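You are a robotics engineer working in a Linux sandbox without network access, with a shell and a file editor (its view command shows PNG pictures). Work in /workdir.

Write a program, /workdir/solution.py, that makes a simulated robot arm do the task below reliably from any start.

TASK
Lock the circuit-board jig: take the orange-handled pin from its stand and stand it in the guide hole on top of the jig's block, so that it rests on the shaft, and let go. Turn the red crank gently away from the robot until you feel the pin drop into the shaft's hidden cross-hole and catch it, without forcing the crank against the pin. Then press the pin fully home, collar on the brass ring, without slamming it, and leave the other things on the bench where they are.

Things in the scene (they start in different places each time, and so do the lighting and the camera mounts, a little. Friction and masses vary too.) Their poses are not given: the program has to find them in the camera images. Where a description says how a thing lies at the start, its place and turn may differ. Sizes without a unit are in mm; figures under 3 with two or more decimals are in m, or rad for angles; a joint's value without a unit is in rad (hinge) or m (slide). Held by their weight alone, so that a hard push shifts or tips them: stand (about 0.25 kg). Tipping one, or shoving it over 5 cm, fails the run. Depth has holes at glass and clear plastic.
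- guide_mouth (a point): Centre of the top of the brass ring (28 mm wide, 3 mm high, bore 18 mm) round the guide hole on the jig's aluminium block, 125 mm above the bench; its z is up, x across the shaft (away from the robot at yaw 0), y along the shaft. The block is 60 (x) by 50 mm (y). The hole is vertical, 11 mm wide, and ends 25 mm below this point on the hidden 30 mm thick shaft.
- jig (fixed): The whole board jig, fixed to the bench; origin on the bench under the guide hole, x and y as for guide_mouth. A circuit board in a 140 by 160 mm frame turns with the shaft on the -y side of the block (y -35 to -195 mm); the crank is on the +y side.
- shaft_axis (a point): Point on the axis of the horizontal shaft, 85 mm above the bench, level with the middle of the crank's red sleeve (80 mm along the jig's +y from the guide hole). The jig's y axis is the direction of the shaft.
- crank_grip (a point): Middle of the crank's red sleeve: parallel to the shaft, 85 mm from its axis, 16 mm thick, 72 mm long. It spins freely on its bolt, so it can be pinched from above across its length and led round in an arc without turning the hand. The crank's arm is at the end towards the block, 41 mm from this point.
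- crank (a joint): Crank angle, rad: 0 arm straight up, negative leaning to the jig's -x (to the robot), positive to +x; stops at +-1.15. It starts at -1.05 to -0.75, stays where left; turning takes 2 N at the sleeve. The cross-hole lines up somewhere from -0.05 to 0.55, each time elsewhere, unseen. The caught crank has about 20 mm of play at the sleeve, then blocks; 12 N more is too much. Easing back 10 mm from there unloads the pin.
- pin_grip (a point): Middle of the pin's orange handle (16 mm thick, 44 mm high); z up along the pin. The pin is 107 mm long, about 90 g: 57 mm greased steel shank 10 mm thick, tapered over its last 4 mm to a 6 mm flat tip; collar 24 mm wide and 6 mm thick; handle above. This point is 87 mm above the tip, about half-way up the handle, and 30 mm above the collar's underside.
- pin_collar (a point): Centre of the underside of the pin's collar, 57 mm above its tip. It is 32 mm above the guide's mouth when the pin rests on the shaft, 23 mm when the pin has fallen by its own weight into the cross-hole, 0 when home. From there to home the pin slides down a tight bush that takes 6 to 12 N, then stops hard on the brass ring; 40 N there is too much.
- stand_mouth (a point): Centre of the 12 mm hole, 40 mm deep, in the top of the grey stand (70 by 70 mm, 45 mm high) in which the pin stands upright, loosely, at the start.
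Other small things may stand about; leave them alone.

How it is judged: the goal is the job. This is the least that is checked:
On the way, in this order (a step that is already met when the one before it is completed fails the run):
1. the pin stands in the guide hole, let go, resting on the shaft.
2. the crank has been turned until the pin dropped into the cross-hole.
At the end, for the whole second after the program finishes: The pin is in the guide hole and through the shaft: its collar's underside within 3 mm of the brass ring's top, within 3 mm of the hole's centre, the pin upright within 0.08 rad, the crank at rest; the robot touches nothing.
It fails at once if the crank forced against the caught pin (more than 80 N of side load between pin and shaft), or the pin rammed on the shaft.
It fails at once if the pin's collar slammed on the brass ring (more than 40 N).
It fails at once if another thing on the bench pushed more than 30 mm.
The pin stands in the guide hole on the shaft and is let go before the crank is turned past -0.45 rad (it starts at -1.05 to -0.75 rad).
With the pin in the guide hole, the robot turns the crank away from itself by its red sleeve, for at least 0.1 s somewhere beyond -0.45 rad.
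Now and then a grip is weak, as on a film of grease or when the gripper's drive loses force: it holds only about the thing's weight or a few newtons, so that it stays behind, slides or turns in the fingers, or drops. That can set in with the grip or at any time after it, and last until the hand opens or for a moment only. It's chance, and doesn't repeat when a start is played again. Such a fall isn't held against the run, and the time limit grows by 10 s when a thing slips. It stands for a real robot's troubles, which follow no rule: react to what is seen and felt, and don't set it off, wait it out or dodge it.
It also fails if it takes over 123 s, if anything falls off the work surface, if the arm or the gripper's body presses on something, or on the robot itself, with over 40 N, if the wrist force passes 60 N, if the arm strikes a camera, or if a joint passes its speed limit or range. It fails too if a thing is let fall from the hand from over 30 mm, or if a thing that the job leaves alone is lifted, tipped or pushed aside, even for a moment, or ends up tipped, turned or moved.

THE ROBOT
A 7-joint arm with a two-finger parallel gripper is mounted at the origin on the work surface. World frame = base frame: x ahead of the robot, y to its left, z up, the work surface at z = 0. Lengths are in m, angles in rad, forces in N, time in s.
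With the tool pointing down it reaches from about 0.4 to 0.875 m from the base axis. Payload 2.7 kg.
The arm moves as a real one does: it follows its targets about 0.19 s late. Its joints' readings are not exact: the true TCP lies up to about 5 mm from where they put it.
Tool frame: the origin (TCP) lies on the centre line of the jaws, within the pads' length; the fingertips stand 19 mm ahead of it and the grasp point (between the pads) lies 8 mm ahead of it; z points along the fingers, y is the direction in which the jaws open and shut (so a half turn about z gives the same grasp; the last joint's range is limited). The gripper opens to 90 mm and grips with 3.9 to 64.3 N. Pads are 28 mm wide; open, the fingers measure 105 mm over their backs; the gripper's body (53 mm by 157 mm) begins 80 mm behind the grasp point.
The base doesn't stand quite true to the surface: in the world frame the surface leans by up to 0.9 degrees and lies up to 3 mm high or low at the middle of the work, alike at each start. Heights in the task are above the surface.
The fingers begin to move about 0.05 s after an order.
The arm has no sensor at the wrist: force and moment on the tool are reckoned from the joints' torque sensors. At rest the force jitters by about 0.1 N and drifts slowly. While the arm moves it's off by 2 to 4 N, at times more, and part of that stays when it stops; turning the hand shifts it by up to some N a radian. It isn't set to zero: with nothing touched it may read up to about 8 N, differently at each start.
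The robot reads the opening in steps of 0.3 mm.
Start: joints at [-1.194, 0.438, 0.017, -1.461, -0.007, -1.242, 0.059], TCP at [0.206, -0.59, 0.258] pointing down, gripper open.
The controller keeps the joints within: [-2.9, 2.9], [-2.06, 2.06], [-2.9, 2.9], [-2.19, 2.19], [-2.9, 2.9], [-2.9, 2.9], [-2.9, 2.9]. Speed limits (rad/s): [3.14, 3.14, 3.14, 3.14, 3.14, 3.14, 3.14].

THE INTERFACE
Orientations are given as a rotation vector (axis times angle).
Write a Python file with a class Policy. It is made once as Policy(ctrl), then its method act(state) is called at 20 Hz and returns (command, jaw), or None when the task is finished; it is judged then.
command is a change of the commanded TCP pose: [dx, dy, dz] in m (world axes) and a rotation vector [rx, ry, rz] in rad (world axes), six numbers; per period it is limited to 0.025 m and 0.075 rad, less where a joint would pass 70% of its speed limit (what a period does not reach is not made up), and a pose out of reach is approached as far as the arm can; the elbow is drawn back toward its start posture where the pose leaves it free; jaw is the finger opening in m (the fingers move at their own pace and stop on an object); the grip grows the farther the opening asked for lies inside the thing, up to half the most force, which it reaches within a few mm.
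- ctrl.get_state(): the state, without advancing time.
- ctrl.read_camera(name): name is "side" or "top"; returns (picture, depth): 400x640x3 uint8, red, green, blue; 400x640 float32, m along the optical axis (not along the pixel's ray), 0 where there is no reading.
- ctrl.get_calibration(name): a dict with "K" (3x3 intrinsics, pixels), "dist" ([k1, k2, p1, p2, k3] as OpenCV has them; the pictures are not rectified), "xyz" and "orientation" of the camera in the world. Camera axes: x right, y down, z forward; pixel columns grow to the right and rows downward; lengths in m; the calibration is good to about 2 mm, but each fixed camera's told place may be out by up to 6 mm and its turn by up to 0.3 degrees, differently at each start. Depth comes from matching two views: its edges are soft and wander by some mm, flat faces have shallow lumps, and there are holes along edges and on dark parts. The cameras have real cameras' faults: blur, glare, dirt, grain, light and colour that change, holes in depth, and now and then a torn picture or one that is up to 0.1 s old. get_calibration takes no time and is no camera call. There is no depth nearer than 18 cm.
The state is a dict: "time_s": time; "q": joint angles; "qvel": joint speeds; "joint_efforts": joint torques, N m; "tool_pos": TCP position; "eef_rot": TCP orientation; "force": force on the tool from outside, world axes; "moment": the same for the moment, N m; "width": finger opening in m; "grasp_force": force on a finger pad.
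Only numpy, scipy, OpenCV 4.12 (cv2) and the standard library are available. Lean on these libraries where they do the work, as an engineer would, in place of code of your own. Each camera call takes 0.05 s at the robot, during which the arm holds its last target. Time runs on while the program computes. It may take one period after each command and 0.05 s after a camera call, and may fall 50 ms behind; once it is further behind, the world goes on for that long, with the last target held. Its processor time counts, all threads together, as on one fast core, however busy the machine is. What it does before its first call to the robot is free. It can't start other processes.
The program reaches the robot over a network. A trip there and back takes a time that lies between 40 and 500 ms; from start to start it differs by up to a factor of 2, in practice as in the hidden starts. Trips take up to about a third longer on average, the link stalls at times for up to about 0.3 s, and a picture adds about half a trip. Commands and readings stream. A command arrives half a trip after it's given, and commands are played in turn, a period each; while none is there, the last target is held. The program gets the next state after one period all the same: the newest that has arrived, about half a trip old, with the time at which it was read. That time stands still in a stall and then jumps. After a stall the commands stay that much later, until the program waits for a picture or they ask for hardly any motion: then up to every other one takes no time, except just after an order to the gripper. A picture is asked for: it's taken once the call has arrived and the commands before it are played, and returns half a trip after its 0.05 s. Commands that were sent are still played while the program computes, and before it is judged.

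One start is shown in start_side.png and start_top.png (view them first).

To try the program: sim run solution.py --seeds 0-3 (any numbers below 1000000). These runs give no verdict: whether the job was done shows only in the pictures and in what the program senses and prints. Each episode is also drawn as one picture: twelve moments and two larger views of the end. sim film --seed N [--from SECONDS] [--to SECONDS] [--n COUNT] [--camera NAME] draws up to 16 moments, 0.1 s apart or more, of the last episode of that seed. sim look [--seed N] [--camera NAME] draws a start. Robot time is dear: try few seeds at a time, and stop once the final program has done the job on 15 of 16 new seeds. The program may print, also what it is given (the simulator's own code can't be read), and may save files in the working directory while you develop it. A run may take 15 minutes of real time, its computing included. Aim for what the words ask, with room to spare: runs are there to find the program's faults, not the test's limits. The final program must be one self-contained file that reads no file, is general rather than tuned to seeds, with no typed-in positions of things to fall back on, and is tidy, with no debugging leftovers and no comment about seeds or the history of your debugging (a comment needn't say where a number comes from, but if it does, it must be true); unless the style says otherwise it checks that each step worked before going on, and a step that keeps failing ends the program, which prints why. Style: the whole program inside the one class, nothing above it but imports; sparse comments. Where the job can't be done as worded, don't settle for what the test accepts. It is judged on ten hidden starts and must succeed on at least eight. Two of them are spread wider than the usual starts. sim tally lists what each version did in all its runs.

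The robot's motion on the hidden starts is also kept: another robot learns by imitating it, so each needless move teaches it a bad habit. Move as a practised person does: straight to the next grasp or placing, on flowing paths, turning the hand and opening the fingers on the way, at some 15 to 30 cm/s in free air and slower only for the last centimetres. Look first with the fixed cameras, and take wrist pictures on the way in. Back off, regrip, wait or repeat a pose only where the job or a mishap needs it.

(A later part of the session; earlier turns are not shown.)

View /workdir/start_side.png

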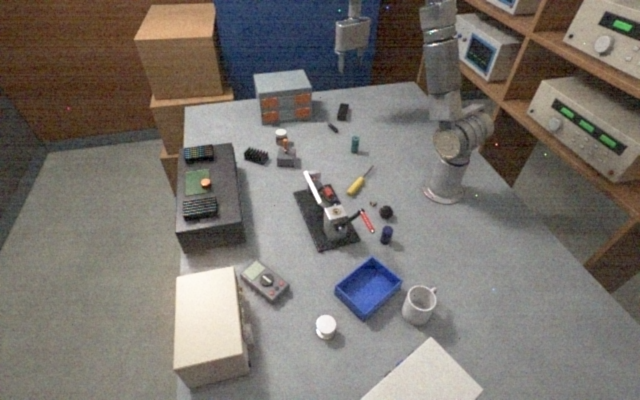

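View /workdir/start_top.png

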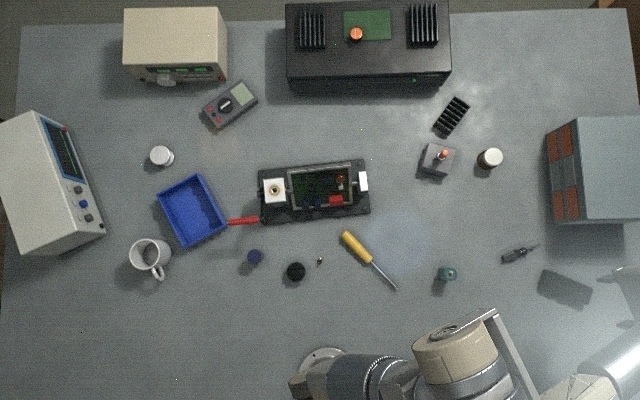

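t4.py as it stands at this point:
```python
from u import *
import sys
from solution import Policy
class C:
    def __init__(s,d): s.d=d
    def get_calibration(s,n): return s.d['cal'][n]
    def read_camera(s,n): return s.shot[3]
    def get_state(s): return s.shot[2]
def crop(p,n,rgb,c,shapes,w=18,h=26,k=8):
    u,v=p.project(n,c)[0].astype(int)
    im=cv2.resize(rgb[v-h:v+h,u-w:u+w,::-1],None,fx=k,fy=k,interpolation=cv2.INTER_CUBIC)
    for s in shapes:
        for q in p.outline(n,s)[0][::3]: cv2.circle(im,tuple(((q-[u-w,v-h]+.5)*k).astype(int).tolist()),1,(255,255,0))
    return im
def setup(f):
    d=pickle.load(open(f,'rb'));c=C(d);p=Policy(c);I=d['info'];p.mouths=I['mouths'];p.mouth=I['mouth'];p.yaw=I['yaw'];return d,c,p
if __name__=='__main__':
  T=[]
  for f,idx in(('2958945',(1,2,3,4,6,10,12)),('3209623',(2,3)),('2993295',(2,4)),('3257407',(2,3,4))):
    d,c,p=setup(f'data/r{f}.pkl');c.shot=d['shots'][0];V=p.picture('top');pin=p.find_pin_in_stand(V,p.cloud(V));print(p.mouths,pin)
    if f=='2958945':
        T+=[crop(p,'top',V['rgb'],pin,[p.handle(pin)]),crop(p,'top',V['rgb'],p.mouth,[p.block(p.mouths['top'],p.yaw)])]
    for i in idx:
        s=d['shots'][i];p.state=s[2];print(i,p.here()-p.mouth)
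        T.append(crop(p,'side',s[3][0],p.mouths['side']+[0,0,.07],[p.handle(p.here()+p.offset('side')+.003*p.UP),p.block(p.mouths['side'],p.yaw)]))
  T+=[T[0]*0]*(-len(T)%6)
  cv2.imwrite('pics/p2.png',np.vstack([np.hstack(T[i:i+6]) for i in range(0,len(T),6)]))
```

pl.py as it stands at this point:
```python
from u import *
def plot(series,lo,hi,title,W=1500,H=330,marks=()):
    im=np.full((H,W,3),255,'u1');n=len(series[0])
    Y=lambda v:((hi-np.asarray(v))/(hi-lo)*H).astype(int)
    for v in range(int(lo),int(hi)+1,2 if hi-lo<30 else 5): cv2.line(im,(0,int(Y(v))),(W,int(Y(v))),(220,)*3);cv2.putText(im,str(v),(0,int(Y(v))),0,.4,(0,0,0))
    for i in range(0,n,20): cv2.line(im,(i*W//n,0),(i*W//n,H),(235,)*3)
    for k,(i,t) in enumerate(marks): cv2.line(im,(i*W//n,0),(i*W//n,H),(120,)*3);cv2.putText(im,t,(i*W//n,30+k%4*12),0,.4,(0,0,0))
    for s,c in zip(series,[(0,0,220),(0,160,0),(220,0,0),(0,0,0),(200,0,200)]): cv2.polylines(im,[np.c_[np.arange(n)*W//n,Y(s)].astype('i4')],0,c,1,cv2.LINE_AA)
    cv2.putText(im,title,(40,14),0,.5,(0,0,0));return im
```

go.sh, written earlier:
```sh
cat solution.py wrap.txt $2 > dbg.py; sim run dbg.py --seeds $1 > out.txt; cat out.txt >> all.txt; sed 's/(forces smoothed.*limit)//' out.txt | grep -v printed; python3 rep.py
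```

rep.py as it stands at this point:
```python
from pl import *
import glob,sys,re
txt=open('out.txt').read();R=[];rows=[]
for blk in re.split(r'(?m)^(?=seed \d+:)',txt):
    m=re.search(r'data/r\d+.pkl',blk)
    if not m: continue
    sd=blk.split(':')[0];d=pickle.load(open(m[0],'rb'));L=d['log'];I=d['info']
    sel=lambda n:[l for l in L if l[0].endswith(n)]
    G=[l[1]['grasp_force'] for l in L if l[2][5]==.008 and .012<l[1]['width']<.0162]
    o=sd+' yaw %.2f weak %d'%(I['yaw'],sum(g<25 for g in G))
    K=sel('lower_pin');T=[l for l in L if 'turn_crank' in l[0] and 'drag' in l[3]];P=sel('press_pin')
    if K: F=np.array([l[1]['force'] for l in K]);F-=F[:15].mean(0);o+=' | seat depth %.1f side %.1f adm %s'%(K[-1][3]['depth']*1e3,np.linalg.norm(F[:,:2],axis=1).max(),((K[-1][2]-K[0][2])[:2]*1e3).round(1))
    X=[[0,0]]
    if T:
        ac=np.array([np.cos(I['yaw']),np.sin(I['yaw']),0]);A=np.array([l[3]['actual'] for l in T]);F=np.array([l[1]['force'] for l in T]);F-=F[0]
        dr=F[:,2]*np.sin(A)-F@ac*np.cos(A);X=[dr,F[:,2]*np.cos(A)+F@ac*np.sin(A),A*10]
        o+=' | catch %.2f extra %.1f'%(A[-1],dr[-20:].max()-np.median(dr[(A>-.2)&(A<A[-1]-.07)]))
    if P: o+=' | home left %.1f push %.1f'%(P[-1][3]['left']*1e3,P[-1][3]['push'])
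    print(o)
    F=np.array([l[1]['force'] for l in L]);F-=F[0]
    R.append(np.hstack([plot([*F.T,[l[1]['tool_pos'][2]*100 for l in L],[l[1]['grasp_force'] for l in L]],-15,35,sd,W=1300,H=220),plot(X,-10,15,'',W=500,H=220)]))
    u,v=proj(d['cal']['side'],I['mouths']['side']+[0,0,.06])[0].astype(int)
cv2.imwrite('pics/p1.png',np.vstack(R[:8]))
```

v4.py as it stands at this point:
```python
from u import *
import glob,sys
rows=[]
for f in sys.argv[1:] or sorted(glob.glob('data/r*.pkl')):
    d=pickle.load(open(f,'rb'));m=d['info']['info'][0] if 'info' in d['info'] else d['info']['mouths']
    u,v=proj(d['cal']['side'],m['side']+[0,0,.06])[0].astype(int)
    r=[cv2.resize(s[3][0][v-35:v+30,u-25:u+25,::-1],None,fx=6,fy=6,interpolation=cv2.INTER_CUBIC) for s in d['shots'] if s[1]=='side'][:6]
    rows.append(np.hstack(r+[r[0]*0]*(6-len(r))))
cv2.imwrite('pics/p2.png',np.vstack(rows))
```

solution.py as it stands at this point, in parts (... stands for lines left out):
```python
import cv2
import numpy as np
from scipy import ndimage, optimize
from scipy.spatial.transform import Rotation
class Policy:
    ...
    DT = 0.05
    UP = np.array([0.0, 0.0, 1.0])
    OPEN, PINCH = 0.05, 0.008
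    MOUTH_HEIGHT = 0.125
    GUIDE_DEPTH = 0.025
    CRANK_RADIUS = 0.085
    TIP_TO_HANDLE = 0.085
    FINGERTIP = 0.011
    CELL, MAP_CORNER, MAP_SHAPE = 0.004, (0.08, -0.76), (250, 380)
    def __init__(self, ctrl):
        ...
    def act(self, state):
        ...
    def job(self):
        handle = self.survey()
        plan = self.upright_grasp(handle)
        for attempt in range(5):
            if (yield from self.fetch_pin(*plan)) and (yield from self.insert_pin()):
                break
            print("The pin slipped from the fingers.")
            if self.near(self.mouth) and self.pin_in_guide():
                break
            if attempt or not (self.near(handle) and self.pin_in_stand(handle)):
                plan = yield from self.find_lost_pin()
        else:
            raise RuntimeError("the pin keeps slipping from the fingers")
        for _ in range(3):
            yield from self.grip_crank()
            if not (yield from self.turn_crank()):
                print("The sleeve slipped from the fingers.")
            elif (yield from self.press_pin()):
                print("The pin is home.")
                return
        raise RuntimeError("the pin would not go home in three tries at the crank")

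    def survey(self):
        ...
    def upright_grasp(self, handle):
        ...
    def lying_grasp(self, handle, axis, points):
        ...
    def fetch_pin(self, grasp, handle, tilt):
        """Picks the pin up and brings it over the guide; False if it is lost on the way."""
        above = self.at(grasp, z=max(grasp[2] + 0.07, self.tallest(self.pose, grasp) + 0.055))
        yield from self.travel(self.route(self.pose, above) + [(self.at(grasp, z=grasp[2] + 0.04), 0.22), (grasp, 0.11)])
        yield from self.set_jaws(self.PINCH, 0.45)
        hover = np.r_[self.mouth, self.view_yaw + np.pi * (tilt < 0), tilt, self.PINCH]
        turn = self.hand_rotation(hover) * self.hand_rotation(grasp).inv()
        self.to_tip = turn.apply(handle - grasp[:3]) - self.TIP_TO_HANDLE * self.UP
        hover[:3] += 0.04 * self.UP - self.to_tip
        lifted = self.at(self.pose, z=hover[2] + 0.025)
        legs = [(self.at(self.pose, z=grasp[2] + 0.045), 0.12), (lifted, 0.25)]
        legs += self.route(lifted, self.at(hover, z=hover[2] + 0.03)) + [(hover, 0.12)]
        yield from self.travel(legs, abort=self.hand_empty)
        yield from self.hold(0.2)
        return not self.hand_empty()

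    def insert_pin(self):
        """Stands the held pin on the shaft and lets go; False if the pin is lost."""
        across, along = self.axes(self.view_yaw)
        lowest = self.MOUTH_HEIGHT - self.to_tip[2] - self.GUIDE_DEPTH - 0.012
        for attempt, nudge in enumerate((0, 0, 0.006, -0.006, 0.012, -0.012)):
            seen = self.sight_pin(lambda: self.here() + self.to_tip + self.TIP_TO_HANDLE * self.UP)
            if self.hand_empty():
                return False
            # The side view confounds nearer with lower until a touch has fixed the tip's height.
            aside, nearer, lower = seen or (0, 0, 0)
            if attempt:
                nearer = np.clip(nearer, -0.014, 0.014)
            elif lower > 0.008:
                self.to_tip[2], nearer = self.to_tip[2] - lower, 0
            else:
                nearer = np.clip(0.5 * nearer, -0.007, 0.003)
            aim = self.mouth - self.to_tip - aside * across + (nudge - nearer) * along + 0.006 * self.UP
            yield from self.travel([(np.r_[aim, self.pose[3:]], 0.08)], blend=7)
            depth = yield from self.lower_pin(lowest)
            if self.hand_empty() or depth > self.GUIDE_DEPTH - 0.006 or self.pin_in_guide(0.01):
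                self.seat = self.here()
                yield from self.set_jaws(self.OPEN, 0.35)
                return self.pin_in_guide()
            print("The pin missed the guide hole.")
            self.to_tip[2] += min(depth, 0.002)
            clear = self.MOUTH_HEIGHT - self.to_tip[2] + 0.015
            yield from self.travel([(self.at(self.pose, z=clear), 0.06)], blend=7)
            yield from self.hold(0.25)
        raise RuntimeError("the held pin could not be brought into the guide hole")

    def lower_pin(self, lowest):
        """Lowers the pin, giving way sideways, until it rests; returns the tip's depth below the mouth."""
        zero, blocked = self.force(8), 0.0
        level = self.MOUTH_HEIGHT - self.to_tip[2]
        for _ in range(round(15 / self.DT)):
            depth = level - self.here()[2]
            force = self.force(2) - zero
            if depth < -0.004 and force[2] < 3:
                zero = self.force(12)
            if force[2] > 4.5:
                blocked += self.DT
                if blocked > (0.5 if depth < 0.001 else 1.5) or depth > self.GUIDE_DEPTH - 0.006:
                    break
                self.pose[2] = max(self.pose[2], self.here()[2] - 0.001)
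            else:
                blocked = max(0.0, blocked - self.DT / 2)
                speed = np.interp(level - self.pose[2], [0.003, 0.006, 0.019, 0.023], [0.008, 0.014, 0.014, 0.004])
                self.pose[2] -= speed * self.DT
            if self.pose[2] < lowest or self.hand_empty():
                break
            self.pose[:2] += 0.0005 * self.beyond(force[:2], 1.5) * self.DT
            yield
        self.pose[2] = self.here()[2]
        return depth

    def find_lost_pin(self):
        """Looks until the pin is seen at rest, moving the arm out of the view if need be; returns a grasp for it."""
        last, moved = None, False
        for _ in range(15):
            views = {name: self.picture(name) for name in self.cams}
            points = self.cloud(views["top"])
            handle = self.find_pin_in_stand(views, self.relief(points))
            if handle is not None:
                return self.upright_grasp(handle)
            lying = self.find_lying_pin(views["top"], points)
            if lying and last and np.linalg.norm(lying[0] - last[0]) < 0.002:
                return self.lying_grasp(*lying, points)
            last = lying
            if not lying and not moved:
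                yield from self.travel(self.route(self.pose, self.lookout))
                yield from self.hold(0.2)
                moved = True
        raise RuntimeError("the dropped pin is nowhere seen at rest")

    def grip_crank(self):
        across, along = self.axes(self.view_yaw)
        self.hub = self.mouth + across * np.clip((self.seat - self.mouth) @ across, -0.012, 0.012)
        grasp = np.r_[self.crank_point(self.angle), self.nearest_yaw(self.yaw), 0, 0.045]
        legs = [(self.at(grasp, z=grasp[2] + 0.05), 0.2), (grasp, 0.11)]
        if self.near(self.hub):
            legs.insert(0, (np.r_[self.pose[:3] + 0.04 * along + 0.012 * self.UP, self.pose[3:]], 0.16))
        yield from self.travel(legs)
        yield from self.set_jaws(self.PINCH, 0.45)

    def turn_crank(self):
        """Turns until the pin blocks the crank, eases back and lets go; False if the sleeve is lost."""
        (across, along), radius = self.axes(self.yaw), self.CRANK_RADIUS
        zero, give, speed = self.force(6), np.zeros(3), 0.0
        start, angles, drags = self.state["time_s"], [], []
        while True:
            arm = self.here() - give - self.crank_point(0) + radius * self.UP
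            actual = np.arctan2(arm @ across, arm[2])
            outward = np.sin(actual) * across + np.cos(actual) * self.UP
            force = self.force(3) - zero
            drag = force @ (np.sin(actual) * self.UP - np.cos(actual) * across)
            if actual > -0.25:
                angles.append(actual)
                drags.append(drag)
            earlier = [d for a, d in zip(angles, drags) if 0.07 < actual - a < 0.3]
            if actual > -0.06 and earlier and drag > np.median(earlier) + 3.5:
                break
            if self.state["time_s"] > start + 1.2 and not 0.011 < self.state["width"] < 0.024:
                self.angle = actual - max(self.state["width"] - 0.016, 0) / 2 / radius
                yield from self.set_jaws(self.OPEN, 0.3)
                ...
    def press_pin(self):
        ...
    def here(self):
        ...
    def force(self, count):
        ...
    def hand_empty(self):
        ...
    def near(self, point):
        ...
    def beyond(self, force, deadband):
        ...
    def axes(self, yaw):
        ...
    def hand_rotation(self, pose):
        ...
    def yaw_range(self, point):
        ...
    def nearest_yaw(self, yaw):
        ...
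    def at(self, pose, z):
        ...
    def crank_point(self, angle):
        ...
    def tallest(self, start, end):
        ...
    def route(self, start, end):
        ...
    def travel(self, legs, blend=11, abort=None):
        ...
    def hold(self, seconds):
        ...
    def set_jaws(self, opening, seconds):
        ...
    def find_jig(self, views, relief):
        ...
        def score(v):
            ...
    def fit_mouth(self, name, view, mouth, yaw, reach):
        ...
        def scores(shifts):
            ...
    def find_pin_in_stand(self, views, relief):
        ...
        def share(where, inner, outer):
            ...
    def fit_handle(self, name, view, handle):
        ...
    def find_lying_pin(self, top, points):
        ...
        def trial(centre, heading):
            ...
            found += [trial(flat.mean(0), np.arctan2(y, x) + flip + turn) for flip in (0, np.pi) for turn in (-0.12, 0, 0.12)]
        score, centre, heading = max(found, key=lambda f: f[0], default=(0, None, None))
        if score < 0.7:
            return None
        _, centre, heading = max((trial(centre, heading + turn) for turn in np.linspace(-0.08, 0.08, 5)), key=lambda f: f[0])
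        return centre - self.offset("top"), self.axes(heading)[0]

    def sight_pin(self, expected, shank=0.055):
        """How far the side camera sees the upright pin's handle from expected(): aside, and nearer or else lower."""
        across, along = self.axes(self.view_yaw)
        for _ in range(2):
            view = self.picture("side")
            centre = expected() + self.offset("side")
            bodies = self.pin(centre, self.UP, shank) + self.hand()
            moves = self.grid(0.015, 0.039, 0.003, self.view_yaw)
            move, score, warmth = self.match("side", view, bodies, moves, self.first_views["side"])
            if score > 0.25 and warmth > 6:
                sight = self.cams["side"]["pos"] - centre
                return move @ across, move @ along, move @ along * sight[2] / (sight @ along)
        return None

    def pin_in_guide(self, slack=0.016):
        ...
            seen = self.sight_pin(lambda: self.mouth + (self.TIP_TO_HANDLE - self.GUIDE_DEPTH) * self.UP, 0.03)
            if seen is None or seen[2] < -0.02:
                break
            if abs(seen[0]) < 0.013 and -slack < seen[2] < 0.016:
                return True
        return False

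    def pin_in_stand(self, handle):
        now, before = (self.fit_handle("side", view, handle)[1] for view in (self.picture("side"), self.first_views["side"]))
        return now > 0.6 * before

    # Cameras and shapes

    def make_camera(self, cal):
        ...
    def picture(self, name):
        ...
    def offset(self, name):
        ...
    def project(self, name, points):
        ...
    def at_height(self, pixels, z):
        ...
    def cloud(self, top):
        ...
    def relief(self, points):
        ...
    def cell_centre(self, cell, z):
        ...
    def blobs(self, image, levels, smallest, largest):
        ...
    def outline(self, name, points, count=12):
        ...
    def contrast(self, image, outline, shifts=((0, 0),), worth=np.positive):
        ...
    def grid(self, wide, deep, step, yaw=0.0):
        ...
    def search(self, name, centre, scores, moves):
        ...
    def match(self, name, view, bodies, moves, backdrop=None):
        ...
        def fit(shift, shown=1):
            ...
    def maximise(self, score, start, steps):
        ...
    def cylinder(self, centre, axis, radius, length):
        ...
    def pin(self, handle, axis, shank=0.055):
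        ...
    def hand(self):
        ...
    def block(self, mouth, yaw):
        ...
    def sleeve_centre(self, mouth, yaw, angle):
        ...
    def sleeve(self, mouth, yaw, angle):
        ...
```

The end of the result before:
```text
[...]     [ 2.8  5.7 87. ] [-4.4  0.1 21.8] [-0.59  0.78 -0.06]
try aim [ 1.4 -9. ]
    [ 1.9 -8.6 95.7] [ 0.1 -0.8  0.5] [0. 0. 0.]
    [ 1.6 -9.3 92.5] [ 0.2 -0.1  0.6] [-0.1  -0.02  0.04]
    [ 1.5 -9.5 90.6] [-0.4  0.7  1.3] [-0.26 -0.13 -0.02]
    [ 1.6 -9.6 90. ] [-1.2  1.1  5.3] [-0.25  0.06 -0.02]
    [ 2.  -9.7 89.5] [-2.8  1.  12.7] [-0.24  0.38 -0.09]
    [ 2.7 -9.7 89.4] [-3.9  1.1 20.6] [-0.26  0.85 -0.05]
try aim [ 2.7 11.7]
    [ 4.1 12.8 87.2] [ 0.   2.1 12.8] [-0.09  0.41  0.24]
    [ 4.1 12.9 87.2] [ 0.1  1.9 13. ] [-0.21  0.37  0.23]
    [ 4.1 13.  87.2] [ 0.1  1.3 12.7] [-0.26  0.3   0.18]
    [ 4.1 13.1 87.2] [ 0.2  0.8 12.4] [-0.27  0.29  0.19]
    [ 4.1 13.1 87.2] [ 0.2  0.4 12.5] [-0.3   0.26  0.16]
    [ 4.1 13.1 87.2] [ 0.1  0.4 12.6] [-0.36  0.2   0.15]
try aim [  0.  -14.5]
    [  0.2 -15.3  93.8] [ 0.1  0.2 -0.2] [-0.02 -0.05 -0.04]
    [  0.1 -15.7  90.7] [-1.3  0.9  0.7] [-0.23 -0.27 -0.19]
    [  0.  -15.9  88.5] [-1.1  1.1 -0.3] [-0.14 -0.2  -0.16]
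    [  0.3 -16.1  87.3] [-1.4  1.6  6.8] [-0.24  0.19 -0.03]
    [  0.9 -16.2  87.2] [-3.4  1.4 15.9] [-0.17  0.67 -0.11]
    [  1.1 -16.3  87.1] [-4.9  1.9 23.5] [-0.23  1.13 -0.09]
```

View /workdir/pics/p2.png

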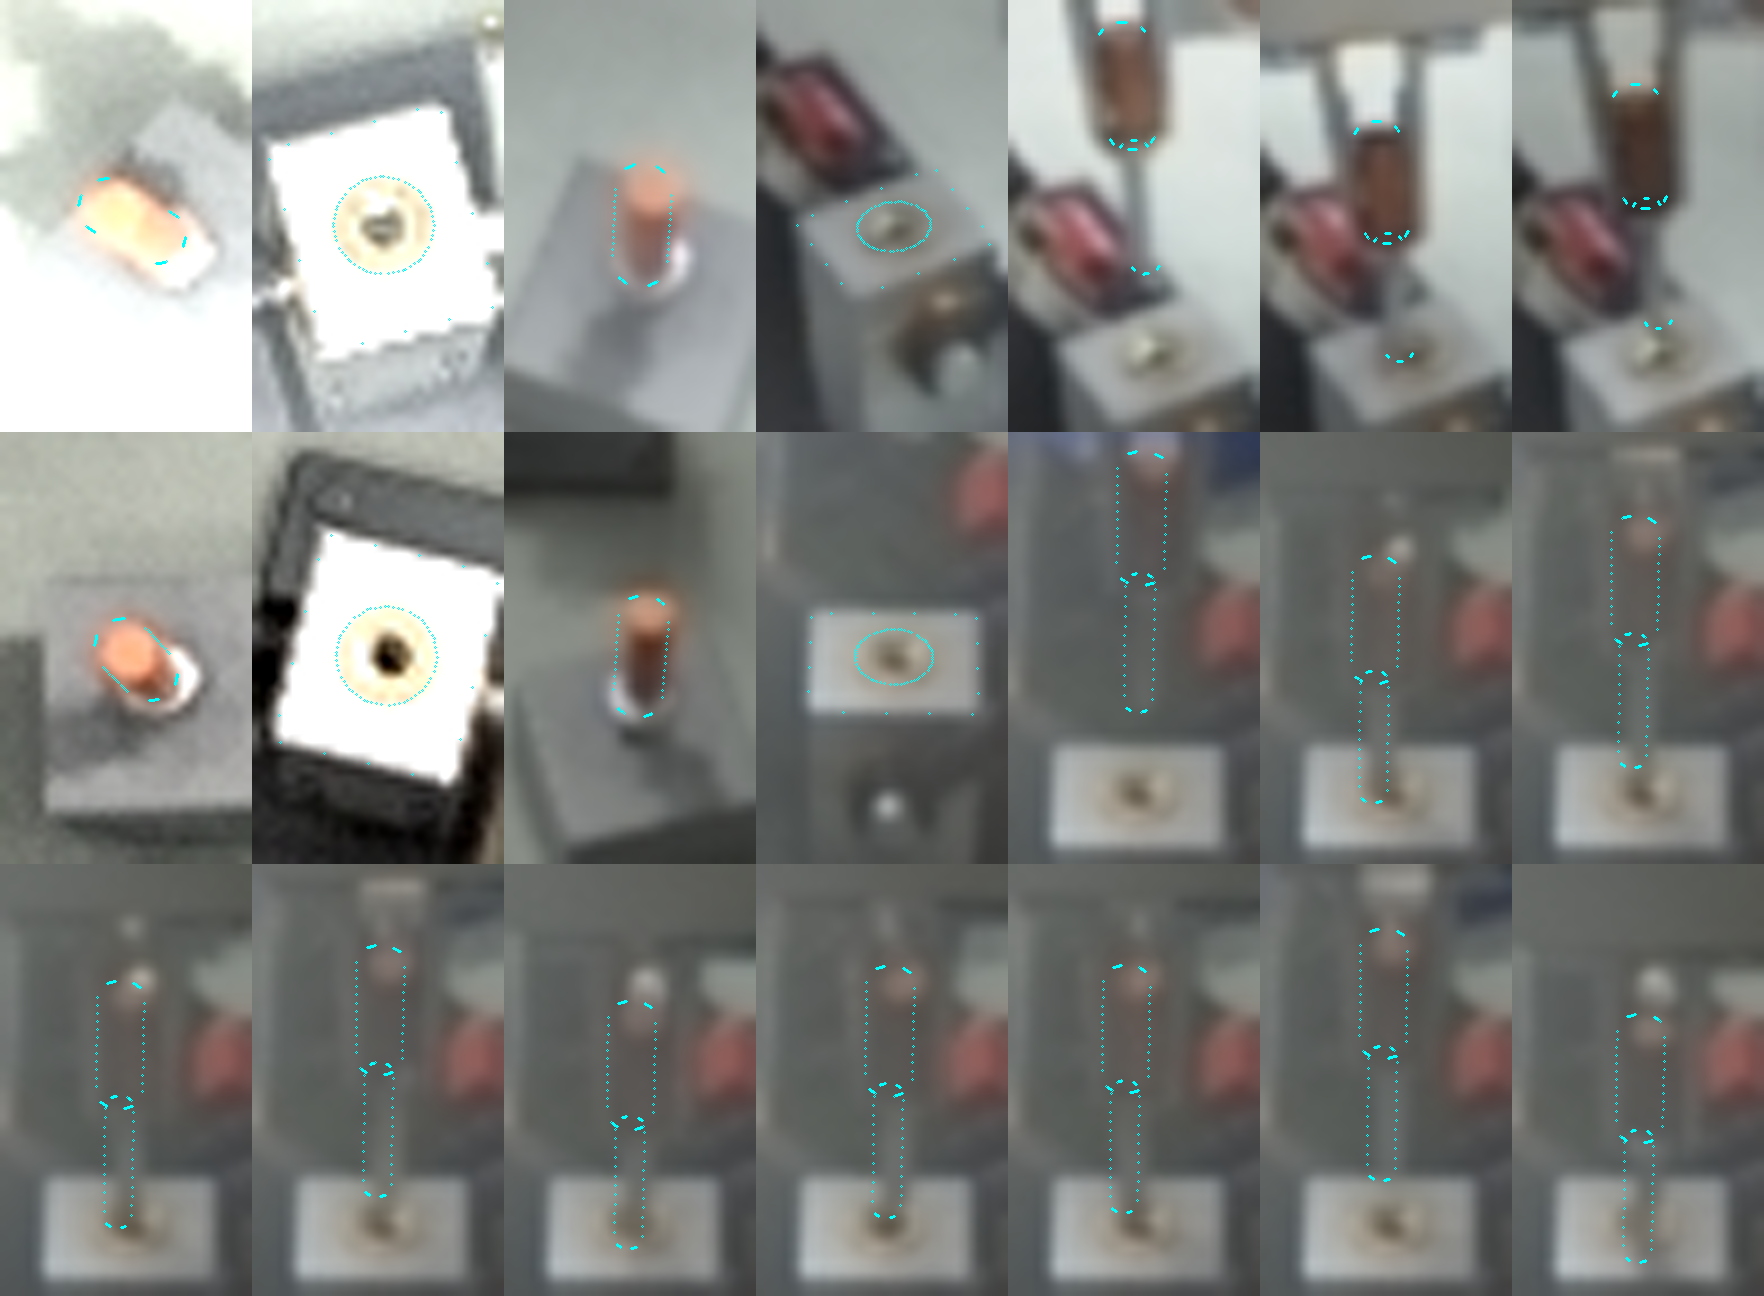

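```bash
cd /workdir; cat > t8.py <<'E'
from t4 import *
from pl import plot
import glob
R=[]
for f in sorted(glob.glob('data/r*.pkl')):
    d,c,p=setup(f);V={}
    for c.shot in d['shots'][:2]: V[c.shot[1]]=p.picture(c.shot[1])
    m=p.find_jig(V,p.relief(p.cloud(V['top'])))[0];p.mouths=m;U=p.UP
    s=p.cams['side']['pos']-p.mouth;vy=np.arctan2(-s[0],s[1]);ac,al=p.axes(vy)
    L=d['log'];c.shot=[s for s in d['shots'] if 0<s[0]<len(L) and .011<s[2]['width']<.02][0];i0=c.shot[0];view=p.picture('side');h=p.here();o=[]
    for lean in np.arange(-.06,.061,.015):
        mv,sc,w=p.match('side',view,p.pin(h+p.offset('side')+.003*U,U-lean*ac)+p.hand(),p.grid(.006,.009,.003,vy),V['side'])
        o.append((sc,lean,mv@ac*1e3,(mv@ac+lean*.085)*1e3,mv@al*1e3))
    K=[]
    for l in L[i0:]:
        if K and 'lower' in K[-1][0] and 'lower' not in l[0]: break
        K.append(l)
    P=np.array([l[1]['tool_pos']-p.mouth for l in K])*1e3;F=np.array([l[1]['force'] for l in K]);F-=F[(P[:,2]>92)][-10:].mean(0)
    j=np.argmin(abs(P[:,2]-88));k=(P[:,2]<83)&(P[:,2]>78)
    print(f,'upright',np.round(o[4],2),'best',np.round(max(o),3),'pred err',round(P[j]@ac+o[4][2],1),round(P[j]@ac+max(o)[3],1),round(P[j]@al+o[4][4],1),'F',(F[k].mean(0)@np.c_[ac,al]).round(1) if k.any() else None)
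    E=P-(K[20][2][:3]-p.mouth)*1e3
    R.append(plot([F@ac,F@al,F[:,2],(P[:,2]-87)/4,E@ac*2],-8,10,f,W=600,H=300))
R+=[R[0]*0]*(-len(R)%3)
cv2.imwrite('pics/p1.png',np.vstack([np.hstack(R[i:i+3]) for i in range(0,len(R),3)]))
E
OMP_NUM_THREADS=1 python3 t8.py
```

View /workdir/pics/p1.png

```text
data/r2958945.pkl upright [ 2.79  0.   -0.65 -0.65  1.4 ] best [ 2.796 -0.015 -0.662 -1.937  1.324] pred err 0.1 -1.2 0.6 F None
data/r2963792.pkl upright [ 1.08  0.   -4.23 -4.23 -2.17] best [ 1.111  0.045 -4.181 -0.356 -2.426] pred err 0.4 4.3 -4.2 F None
data/r2993295.pkl upright [2.21 0.   4.86 4.86 3.79] best [ 2.312 -0.045  5.195  1.37   3.817] pred err 1.3 -2.2 1.8 F [2.2 1.3]
data/r2998865.pkl upright [2.46 0.   1.3  1.3  3.12] best [2.468 0.015 1.323 2.598 2.777] pred err 0.1 1.4 1.8 F [ 2.2 -1.8]
data/r3086116.pkl upright [ 2.37  0.   -0.42 -0.42 -5.04] best [ 2.367 -0.015 -0.295 -1.57  -5.283] pred err 0.1 -1.1 -5.0 F [-0.4 -1.3]
data/r3201558.pkl upright [ 2.66  0.   -1.39 -1.39  6.09] best [ 2.661  0.015 -1.568 -0.293  6.015] pred err 0.1 1.2 3.2 F [-3.6  1.6]
data/r3209623.pkl upright [2.23 0.   1.34 1.34 4.76] best [ 2.339 -0.03   1.44  -1.11   4.832] pred err 0.0 -2.4 4.4 F [2.2 2.1]
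data/r3232404.pkl upright [2.87 0.   1.81 1.81 4.89] best [2.871 0.    1.805 1.805 4.893] pred err 0.1 0.1 3.9 F [ 2.6 -0.7]
data/r3257407.pkl upright [ 1.75  0.   -0.82 -0.82  7.5 ] best [ 1.755 -0.015 -0.633 -1.908  7.735] pred err -0.2 -1.3 5.3 F [1.6 0.8]
```

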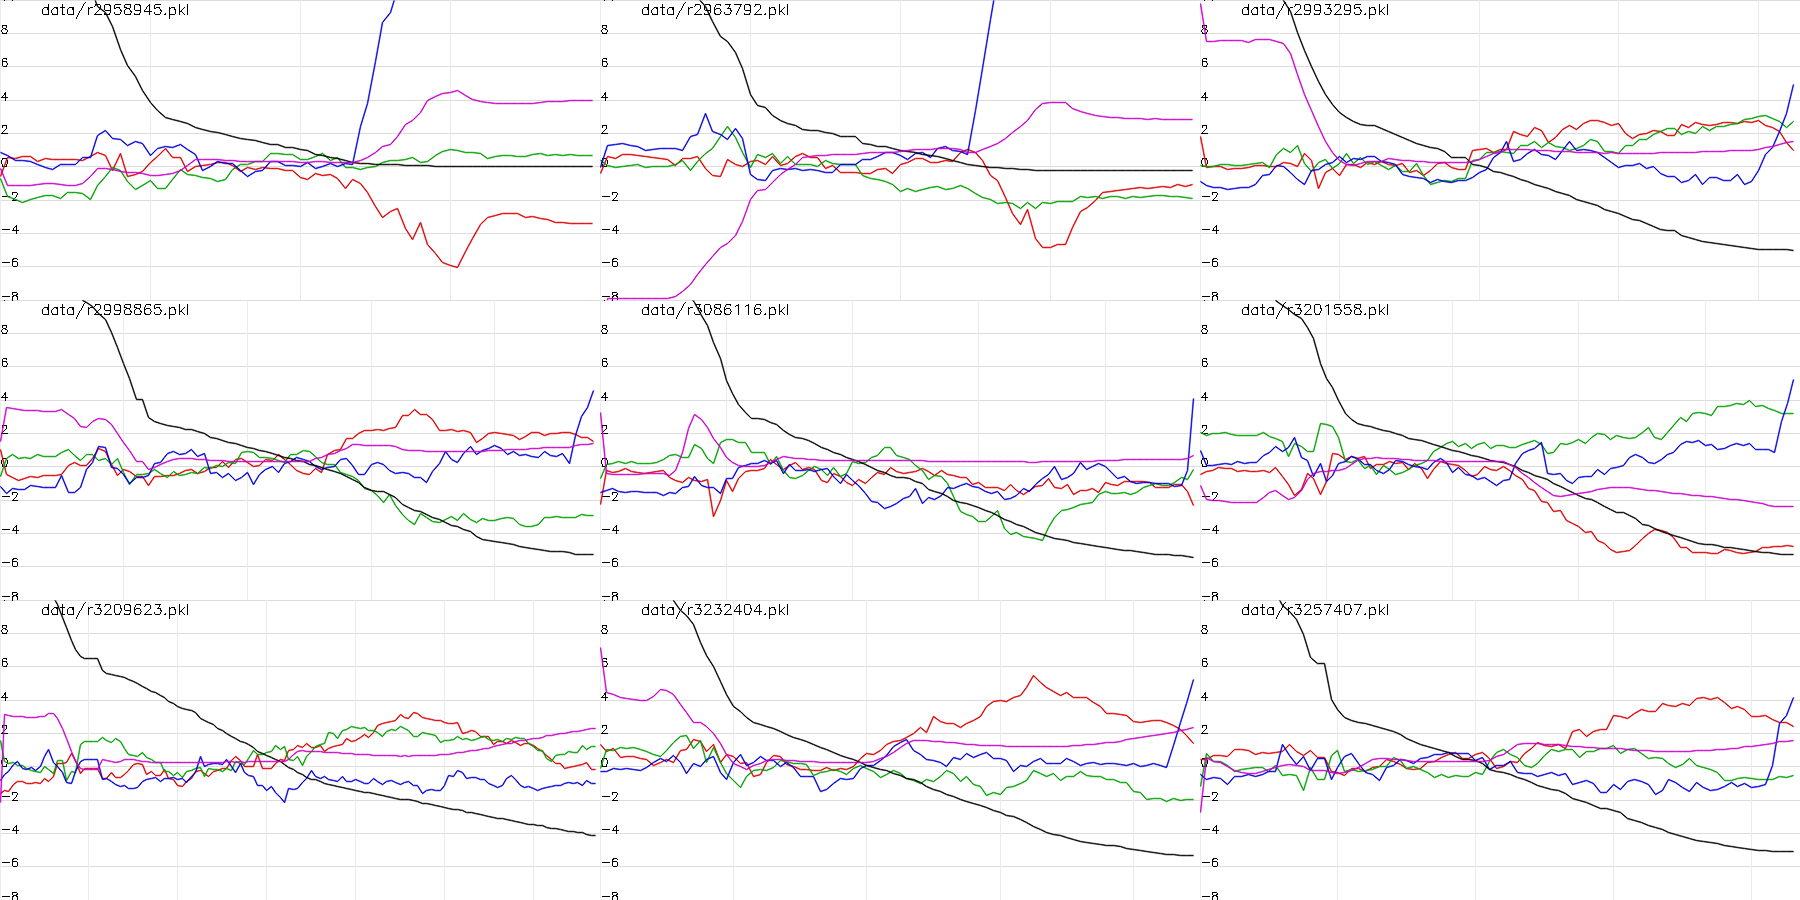

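```bash
cd /workdir; cat > ed.py <<'E'
s=open('solution.py').read()
def cut(a,b,new):
    global s
    i=s.index(a);j=s.index(b,i);s=s[:i]+new+s[j:]
def rep(a,b):
    global s
    assert a in s,a
    s=s.replace(a,b)
def save(): open('solution.py','w').write(s)
E
python3 - <<'E'
from ed import *
rep('''                plan = yield from self.find_lost_pin()
''','''                plan = yield from self.find_lost_pin()
            if plan is None:
                break
''')
rep('''(grasp, 0.11)])
        yield from self.set_jaws(self.PINCH, 0.45)
        hover''','''(grasp, 0.11)])
        if not tilt:
            centred = np.r_[grasp[:3] + self.centring(handle), grasp[3:5], 0.03]
            yield from self.travel([(centred, 0.05)], blend=5)
        yield from self.set_jaws(self.PINCH, 0.4)
        hover''')
rep("(0, 0, 0.006, -0.006, 0.012, -0.012)","(0, 0, 0.009, -0.009)")
rep('''            seen = self.sight_pin(lambda: self.here() + self.to_tip + self.TIP_TO_HANDLE * self.UP)
''','''            aside, nearer, lower = self.sight_held_pin()
''')
rep("            aside, nearer, lower = seen or (0, 0, 0)\n","")
rep("elif lower > 0.008:","elif lower > 0.009:")
rep("np.clip(0.5 * nearer, -0.007, 0.003)","np.clip(0.35 * nearer, -0.006, 0.003)")
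rep("self.pin_in_guide(0.01)","self.pin_in_guide(strict=True)")
cut("    def lower_pin","    def grip_crank",'''    def lower_pin(self, lowest):
        """Lowers the pin, giving way sideways, until it rests; returns the tip's depth below the mouth.

        A tip that lands beside the hole is slid round in a widening spiral until it sinks in.
        """
        zero, landed, phase, jammed = self.force(8), -1.0, 0.0, 0.0
        level = self.MOUTH_HEIGHT - self.to_tip[2]

        def spiral(phase):
            return 0.00055 * phase * np.array([np.cos(phase), np.sin(phase)])

        for _ in range(round(22 / self.DT)):
            depth = level - self.here()[2]
            force = self.force(2) - zero
            if depth < -0.004 and force[2] < 3 and landed < -0.5:
                zero = self.force(12)
            touching = force[2] > 4.5
            if touching and landed + 0.002 < depth < 0.013:
                landed, phase, self.pose[2] = depth, 0.0, self.here()[2]
            beside = depth < landed + 0.0013
            jammed = jammed + self.DT if touching and not beside else 0.0
            seated = touching and depth > self.GUIDE_DEPTH - 0.006
            if seated or jammed > 2 or phase > 16 or self.pose[2] < lowest or self.hand_empty():
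                break
            if touching:
                self.pose[2] = max(self.pose[2], self.here()[2] - 0.0015) + 0.00012 * (force[2] - 9) * self.DT
            elif beside:
                self.pose[2] -= 0.0025 * self.DT
            else:
                self.pose[2] -= self.DT * np.interp(level - self.pose[2], [-0.002, 0.002, 0.007, 0.009, 0.019, 0.023],
                                                    [0.011, 0.006, 0.006, 0.015, 0.015, 0.004])
            if touching and beside:
                step = 0.011 * self.DT / max(0.002, np.linalg.norm(spiral(phase)))
                self.pose[:2] += spiral(phase + step) - spiral(phase)
                phase += step
            else:
                self.pose[:2] += 0.0005 * self.beyond(force[:2], 1.5) * self.DT
            yield
        self.pose[2] = self.here()[2]
        return depth

    def find_lost_pin(self):
        """Looks until the pin is seen at rest, drawing the arm aside if need be.

        Returns a grasp for it, or None if it stands in the guide.
        """
        last, retreats = None, [(self.pose + self.lookout) / 2, self.lookout]
        for _ in range(15):
            views = {name: self.picture(name) for name in self.cams}
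            points = self.cloud(views["top"])
            lying = self.find_lying_pin(views["top"], points)
            if lying and last and np.linalg.norm(lying[0] - last[0]) < 0.002:
                return self.lying_grasp(*lying, points)
            last = lying
            if lying:
                continue
            handle = self.find_pin_in_stand(views, self.relief(points))
            if handle is not None:
                return self.upright_grasp(handle)
            heights = points[np.linalg.norm(points[..., :2] - self.mouths["top"][:2], axis=2) < 0.018, 2]
            if np.sum((heights > 0.15) & (heights < 0.215)) > 15 and not self.near(self.mouth):
                return None
            if retreats:
                clear = self.at(self.pose, z=max(self.pose[2], 0.245))
                yield from self.travel([(clear, 0.15)] + self.route(clear, self.at(retreats.pop(0), z=clear[2])))
                yield from self.hold(0.2)
        raise RuntimeError("the dropped pin is nowhere seen at rest")

''')
rep('''self.pose[3:]], 0.16))
        yield from self.travel(legs)''','''self.pose[3:]], 0.16))
        elif not self.near(grasp):
            legs = self.route(self.pose, self.at(grasp, z=self.pose[2])) + legs
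        yield from self.travel(legs)''')
cut("    def sight_pin","    def pin_in_stand",'''    def centring(self, handle):
        """The shift along the jaws that puts the standing pin midway between the open fingers."""
        view = self.picture("side")
        across = self.axes(self.pose[3])[0]
        sight = self.cams["side"]["pos"] - handle
        yaw = np.arctan2(-sight[0], sight[1])
        hand, hand_score, _ = self.match("side", view, self.hand()[:2], self.grid(0.012, 0.008, 0.002, yaw),
                                         self.first_views["side"])
        pin, pin_score = self.fit_handle("side", view, handle)
        if hand_score < 0.15 or pin_score < 0.03:
            return np.zeros(3)
        return across * np.clip((pin - hand) @ self.axes(yaw)[0], -0.008, 0.008)

    def side_error(self, move):
        """Splits a level move seen by the side camera near the guide: aside, and nearer or else lower."""
        across, along = self.axes(self.view_yaw)
        sight = self.cams["side"]["pos"] - self.mouth - 0.1 * self.UP
        return move @ across, move @ along, move @ along * sight[2] / (sight @ along)

    def sight_held_pin(self):
        """How far the held pin's tip is seen from where it is believed to be, as side_error gives it."""
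        across, backdrop = self.axes(self.view_yaw)[0], self.first_views["side"]
        for _ in range(3):
            view = self.picture("side")
            centre = self.here() + self.to_tip + self.TIP_TO_HANDLE * self.UP + self.offset("side")
            moves = self.grid(0.015, 0.039, 0.003, self.view_yaw)
            move, score, _ = self.match("side", view, self.pin(centre, self.UP) + self.hand(), moves, backdrop)
            if score > 0.5:
                leans = np.linspace(-0.05, 0.05, 5)
                scores = [self.match("side", view, self.pin(centre + move, self.UP - lean * across)
                                     + [part + move for part in self.hand()], np.zeros((1, 3)), backdrop)[1] for lean in leans]
                lean = np.average(leans, weights=np.exp((scores - np.max(scores)) / 0.06))
                return self.side_error(move + lean * self.TIP_TO_HANDLE * across)
        return 0.0, 0.0, 0.0

    def pin_in_guide(self, strict=False):
        centre = self.mouths["side"] + (self.TIP_TO_HANDLE - self.GUIDE_DEPTH) * self.UP
        least, higher = (1.0, 0.01) if strict else (0.3, 0.016)
        for _ in range(1 if strict else 2):
            view = self.picture("side")
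            move, score, warmth = self.match("side", view, self.pin(centre, self.UP, 0.03) + self.hand(),
                                             self.grid(0.015, 0.033, 0.003, self.view_yaw), self.first_views["side"])
            aside, _, lower = self.side_error(move)
            if score > least and warmth > 5 and abs(aside) < 0.013 and -higher < lower < 0.016:
                return True
        return False

''')
save()
w=open('wrap.txt').read()
w=w[:w.index('    def match')]+'''    def match(s,name,view,bodies,*a):
        r=super().match(name,view,bodies,*a)
        if len(a[0])>1: print('t%.1f'%s.state['time_s'],(r[0][:2]*1e3).round(1),'%.2f %.0f'%r[1:],end=' | ')
        return r
    def centring(s,h):
        r=super().centring(h);print('centring',(r[:2]*1e3).round(1),end=' | ');return r
    def sight_held_pin(s):
        r=super().sight_held_pin();print('held',(np.array(r)*1e3).round(1),end=' | ');return r
'''
open('wrap.txt','w').write(w)
E
cat >> rep.py <<'E'
from t4 import setup,crop
T=[]
for f in re.findall(r'data/r\d+.pkl',txt):
    d,c,p=setup(f);c.shot=d['shots'][1];b=p.picture('side');c.shot=[s for s in d['shots'] if s[0]][0];v=p.picture('side')
    s=p.cams['side']['pos']-p.here();y=np.arctan2(-s[0],s[1])
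    mv=p.match('side',v,p.hand()[:2],p.grid(.012,.008,.002,y),b)[0]
    T.append(crop(p,'side',v['rgb'],p.here()+.03*p.UP,[h+mv for h in p.hand()[:2]],26,28,8))
T+=[T[0]*0]*(-len(T)%4)
cv2.imwrite('pics/p2.png',np.vstack([np.hstack(T[i:i+4]) for i in range(0,len(T),4)]))
E
rm pics/p?.png; bash go.sh 11,15,17,18
```

View /workdir/pics/p2.png

View /workdir/pics/p1.png

```text
seed 11: ran (74.46 s, 0.98 s of it while the program computed)
  peaks : {'wrist_N': 36.44, 'joint_speed': 0.24}
    t7.1 [11.6 29.5] 0.36 -8 | centring [-1.7  0.2] | t12.0 [0.6 6.9] 1.87 29 | held [-2.1  7.   5.6] | t24.1 [ -9.5 -26. ] 1.80 19 | The pin missed the guide hole.
    t25.4 [0.3 4.6] 2.49 21 | held [1.6 4.6 3.7] | t36.8 [ -2.5 -23.4] 1.78 34 | The pin missed the guide hole.
    t38.1 [-1.2 -1.6] 1.86 24 | held [-0.5 -1.8 -1.4] | t46.8 [-3.5 -9.8] 1.76 33 | The pin is home.
    data/r2958945.pkl
seed 15: ran (42.43 s, 0.57 s of it while the program computed)
  peaks : {'wrist_N': 23.45, 'joint_speed': 0.25}
    t6.2 [-9.6 -7.7] 0.31 1 | centring [ 3.9 -0.9] | t10.1 [-4.2  0.7] 1.66 6 | held [-2.8 -0.3 -0.3] | t15.6 [ -2.7 -10.3] 1.11 15 | The pin is home.
    data/r2963792.pkl
seed 17: ran (52.23 s, 0.62 s of it while the program computed)
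  peaks : {'wrist_N': 21.71, 'joint_speed': 0.24}
    t7.2 [ 8.4 35.4] 0.18 -1 | centring [ 6.  -0.8] | t11.8 [-3.6  6.7] 1.70 33 | held [-1.1  6.2  5.4] | t30.0 [-1.4 -0.6] 2.02 74 | The pin is home.
    data/r3270515.pkl
seed 18: ran (39.5 s, 0.57 s of it while the program computed)
  peaks : {'wrist_N': 22.69, 'joint_speed': 0.28}
    t4.3 [ 3.3 11.4] 0.22 -3 | centring [-1.9  0.7] | t9.4 [ -8.4 -11.1] 0.96 27 | held [ -3.  -13.3 -14.3] | t16.3 [-4.6 -3.6] 1.66 42 | The pin is home.
    data/r3096261.pkl
seed 11 drawn, picture: /workdir/pics/film_32_11.png
seed 15 drawn, picture: /workdir/pics/film_32_15.png
seed 17 drawn, picture: /workdir/pics/film_32_17.png
seed 18 drawn, picture: /workdir/pics/film_32_18.png
4 run
seed 11 yaw 0.26 weak 10 | seat depth 18.4 side 8.4 adm [-0.9 15.6] | catch 0.78 extra 6.2 | home left 4.0 push 17.6
seed 15 yaw -0.22 weak 7 | seat depth 22.1 side 2.6 adm [-0.   0.5] | catch 0.72 extra 6.5 | home left 3.3 push 18.0
seed 17 yaw -0.04 weak 0 | seat depth 23.3 side 9.8 adm [0.6 7.3] | catch 0.27 extra 6.4 | home left 4.0 push 17.0
seed 18 yaw 0.09 weak 1 | seat depth 27.9 side 5.1 adm [-1.8 -0.1] | catch 0.43 extra 5.0 | home left 2.6 push 16.3
```

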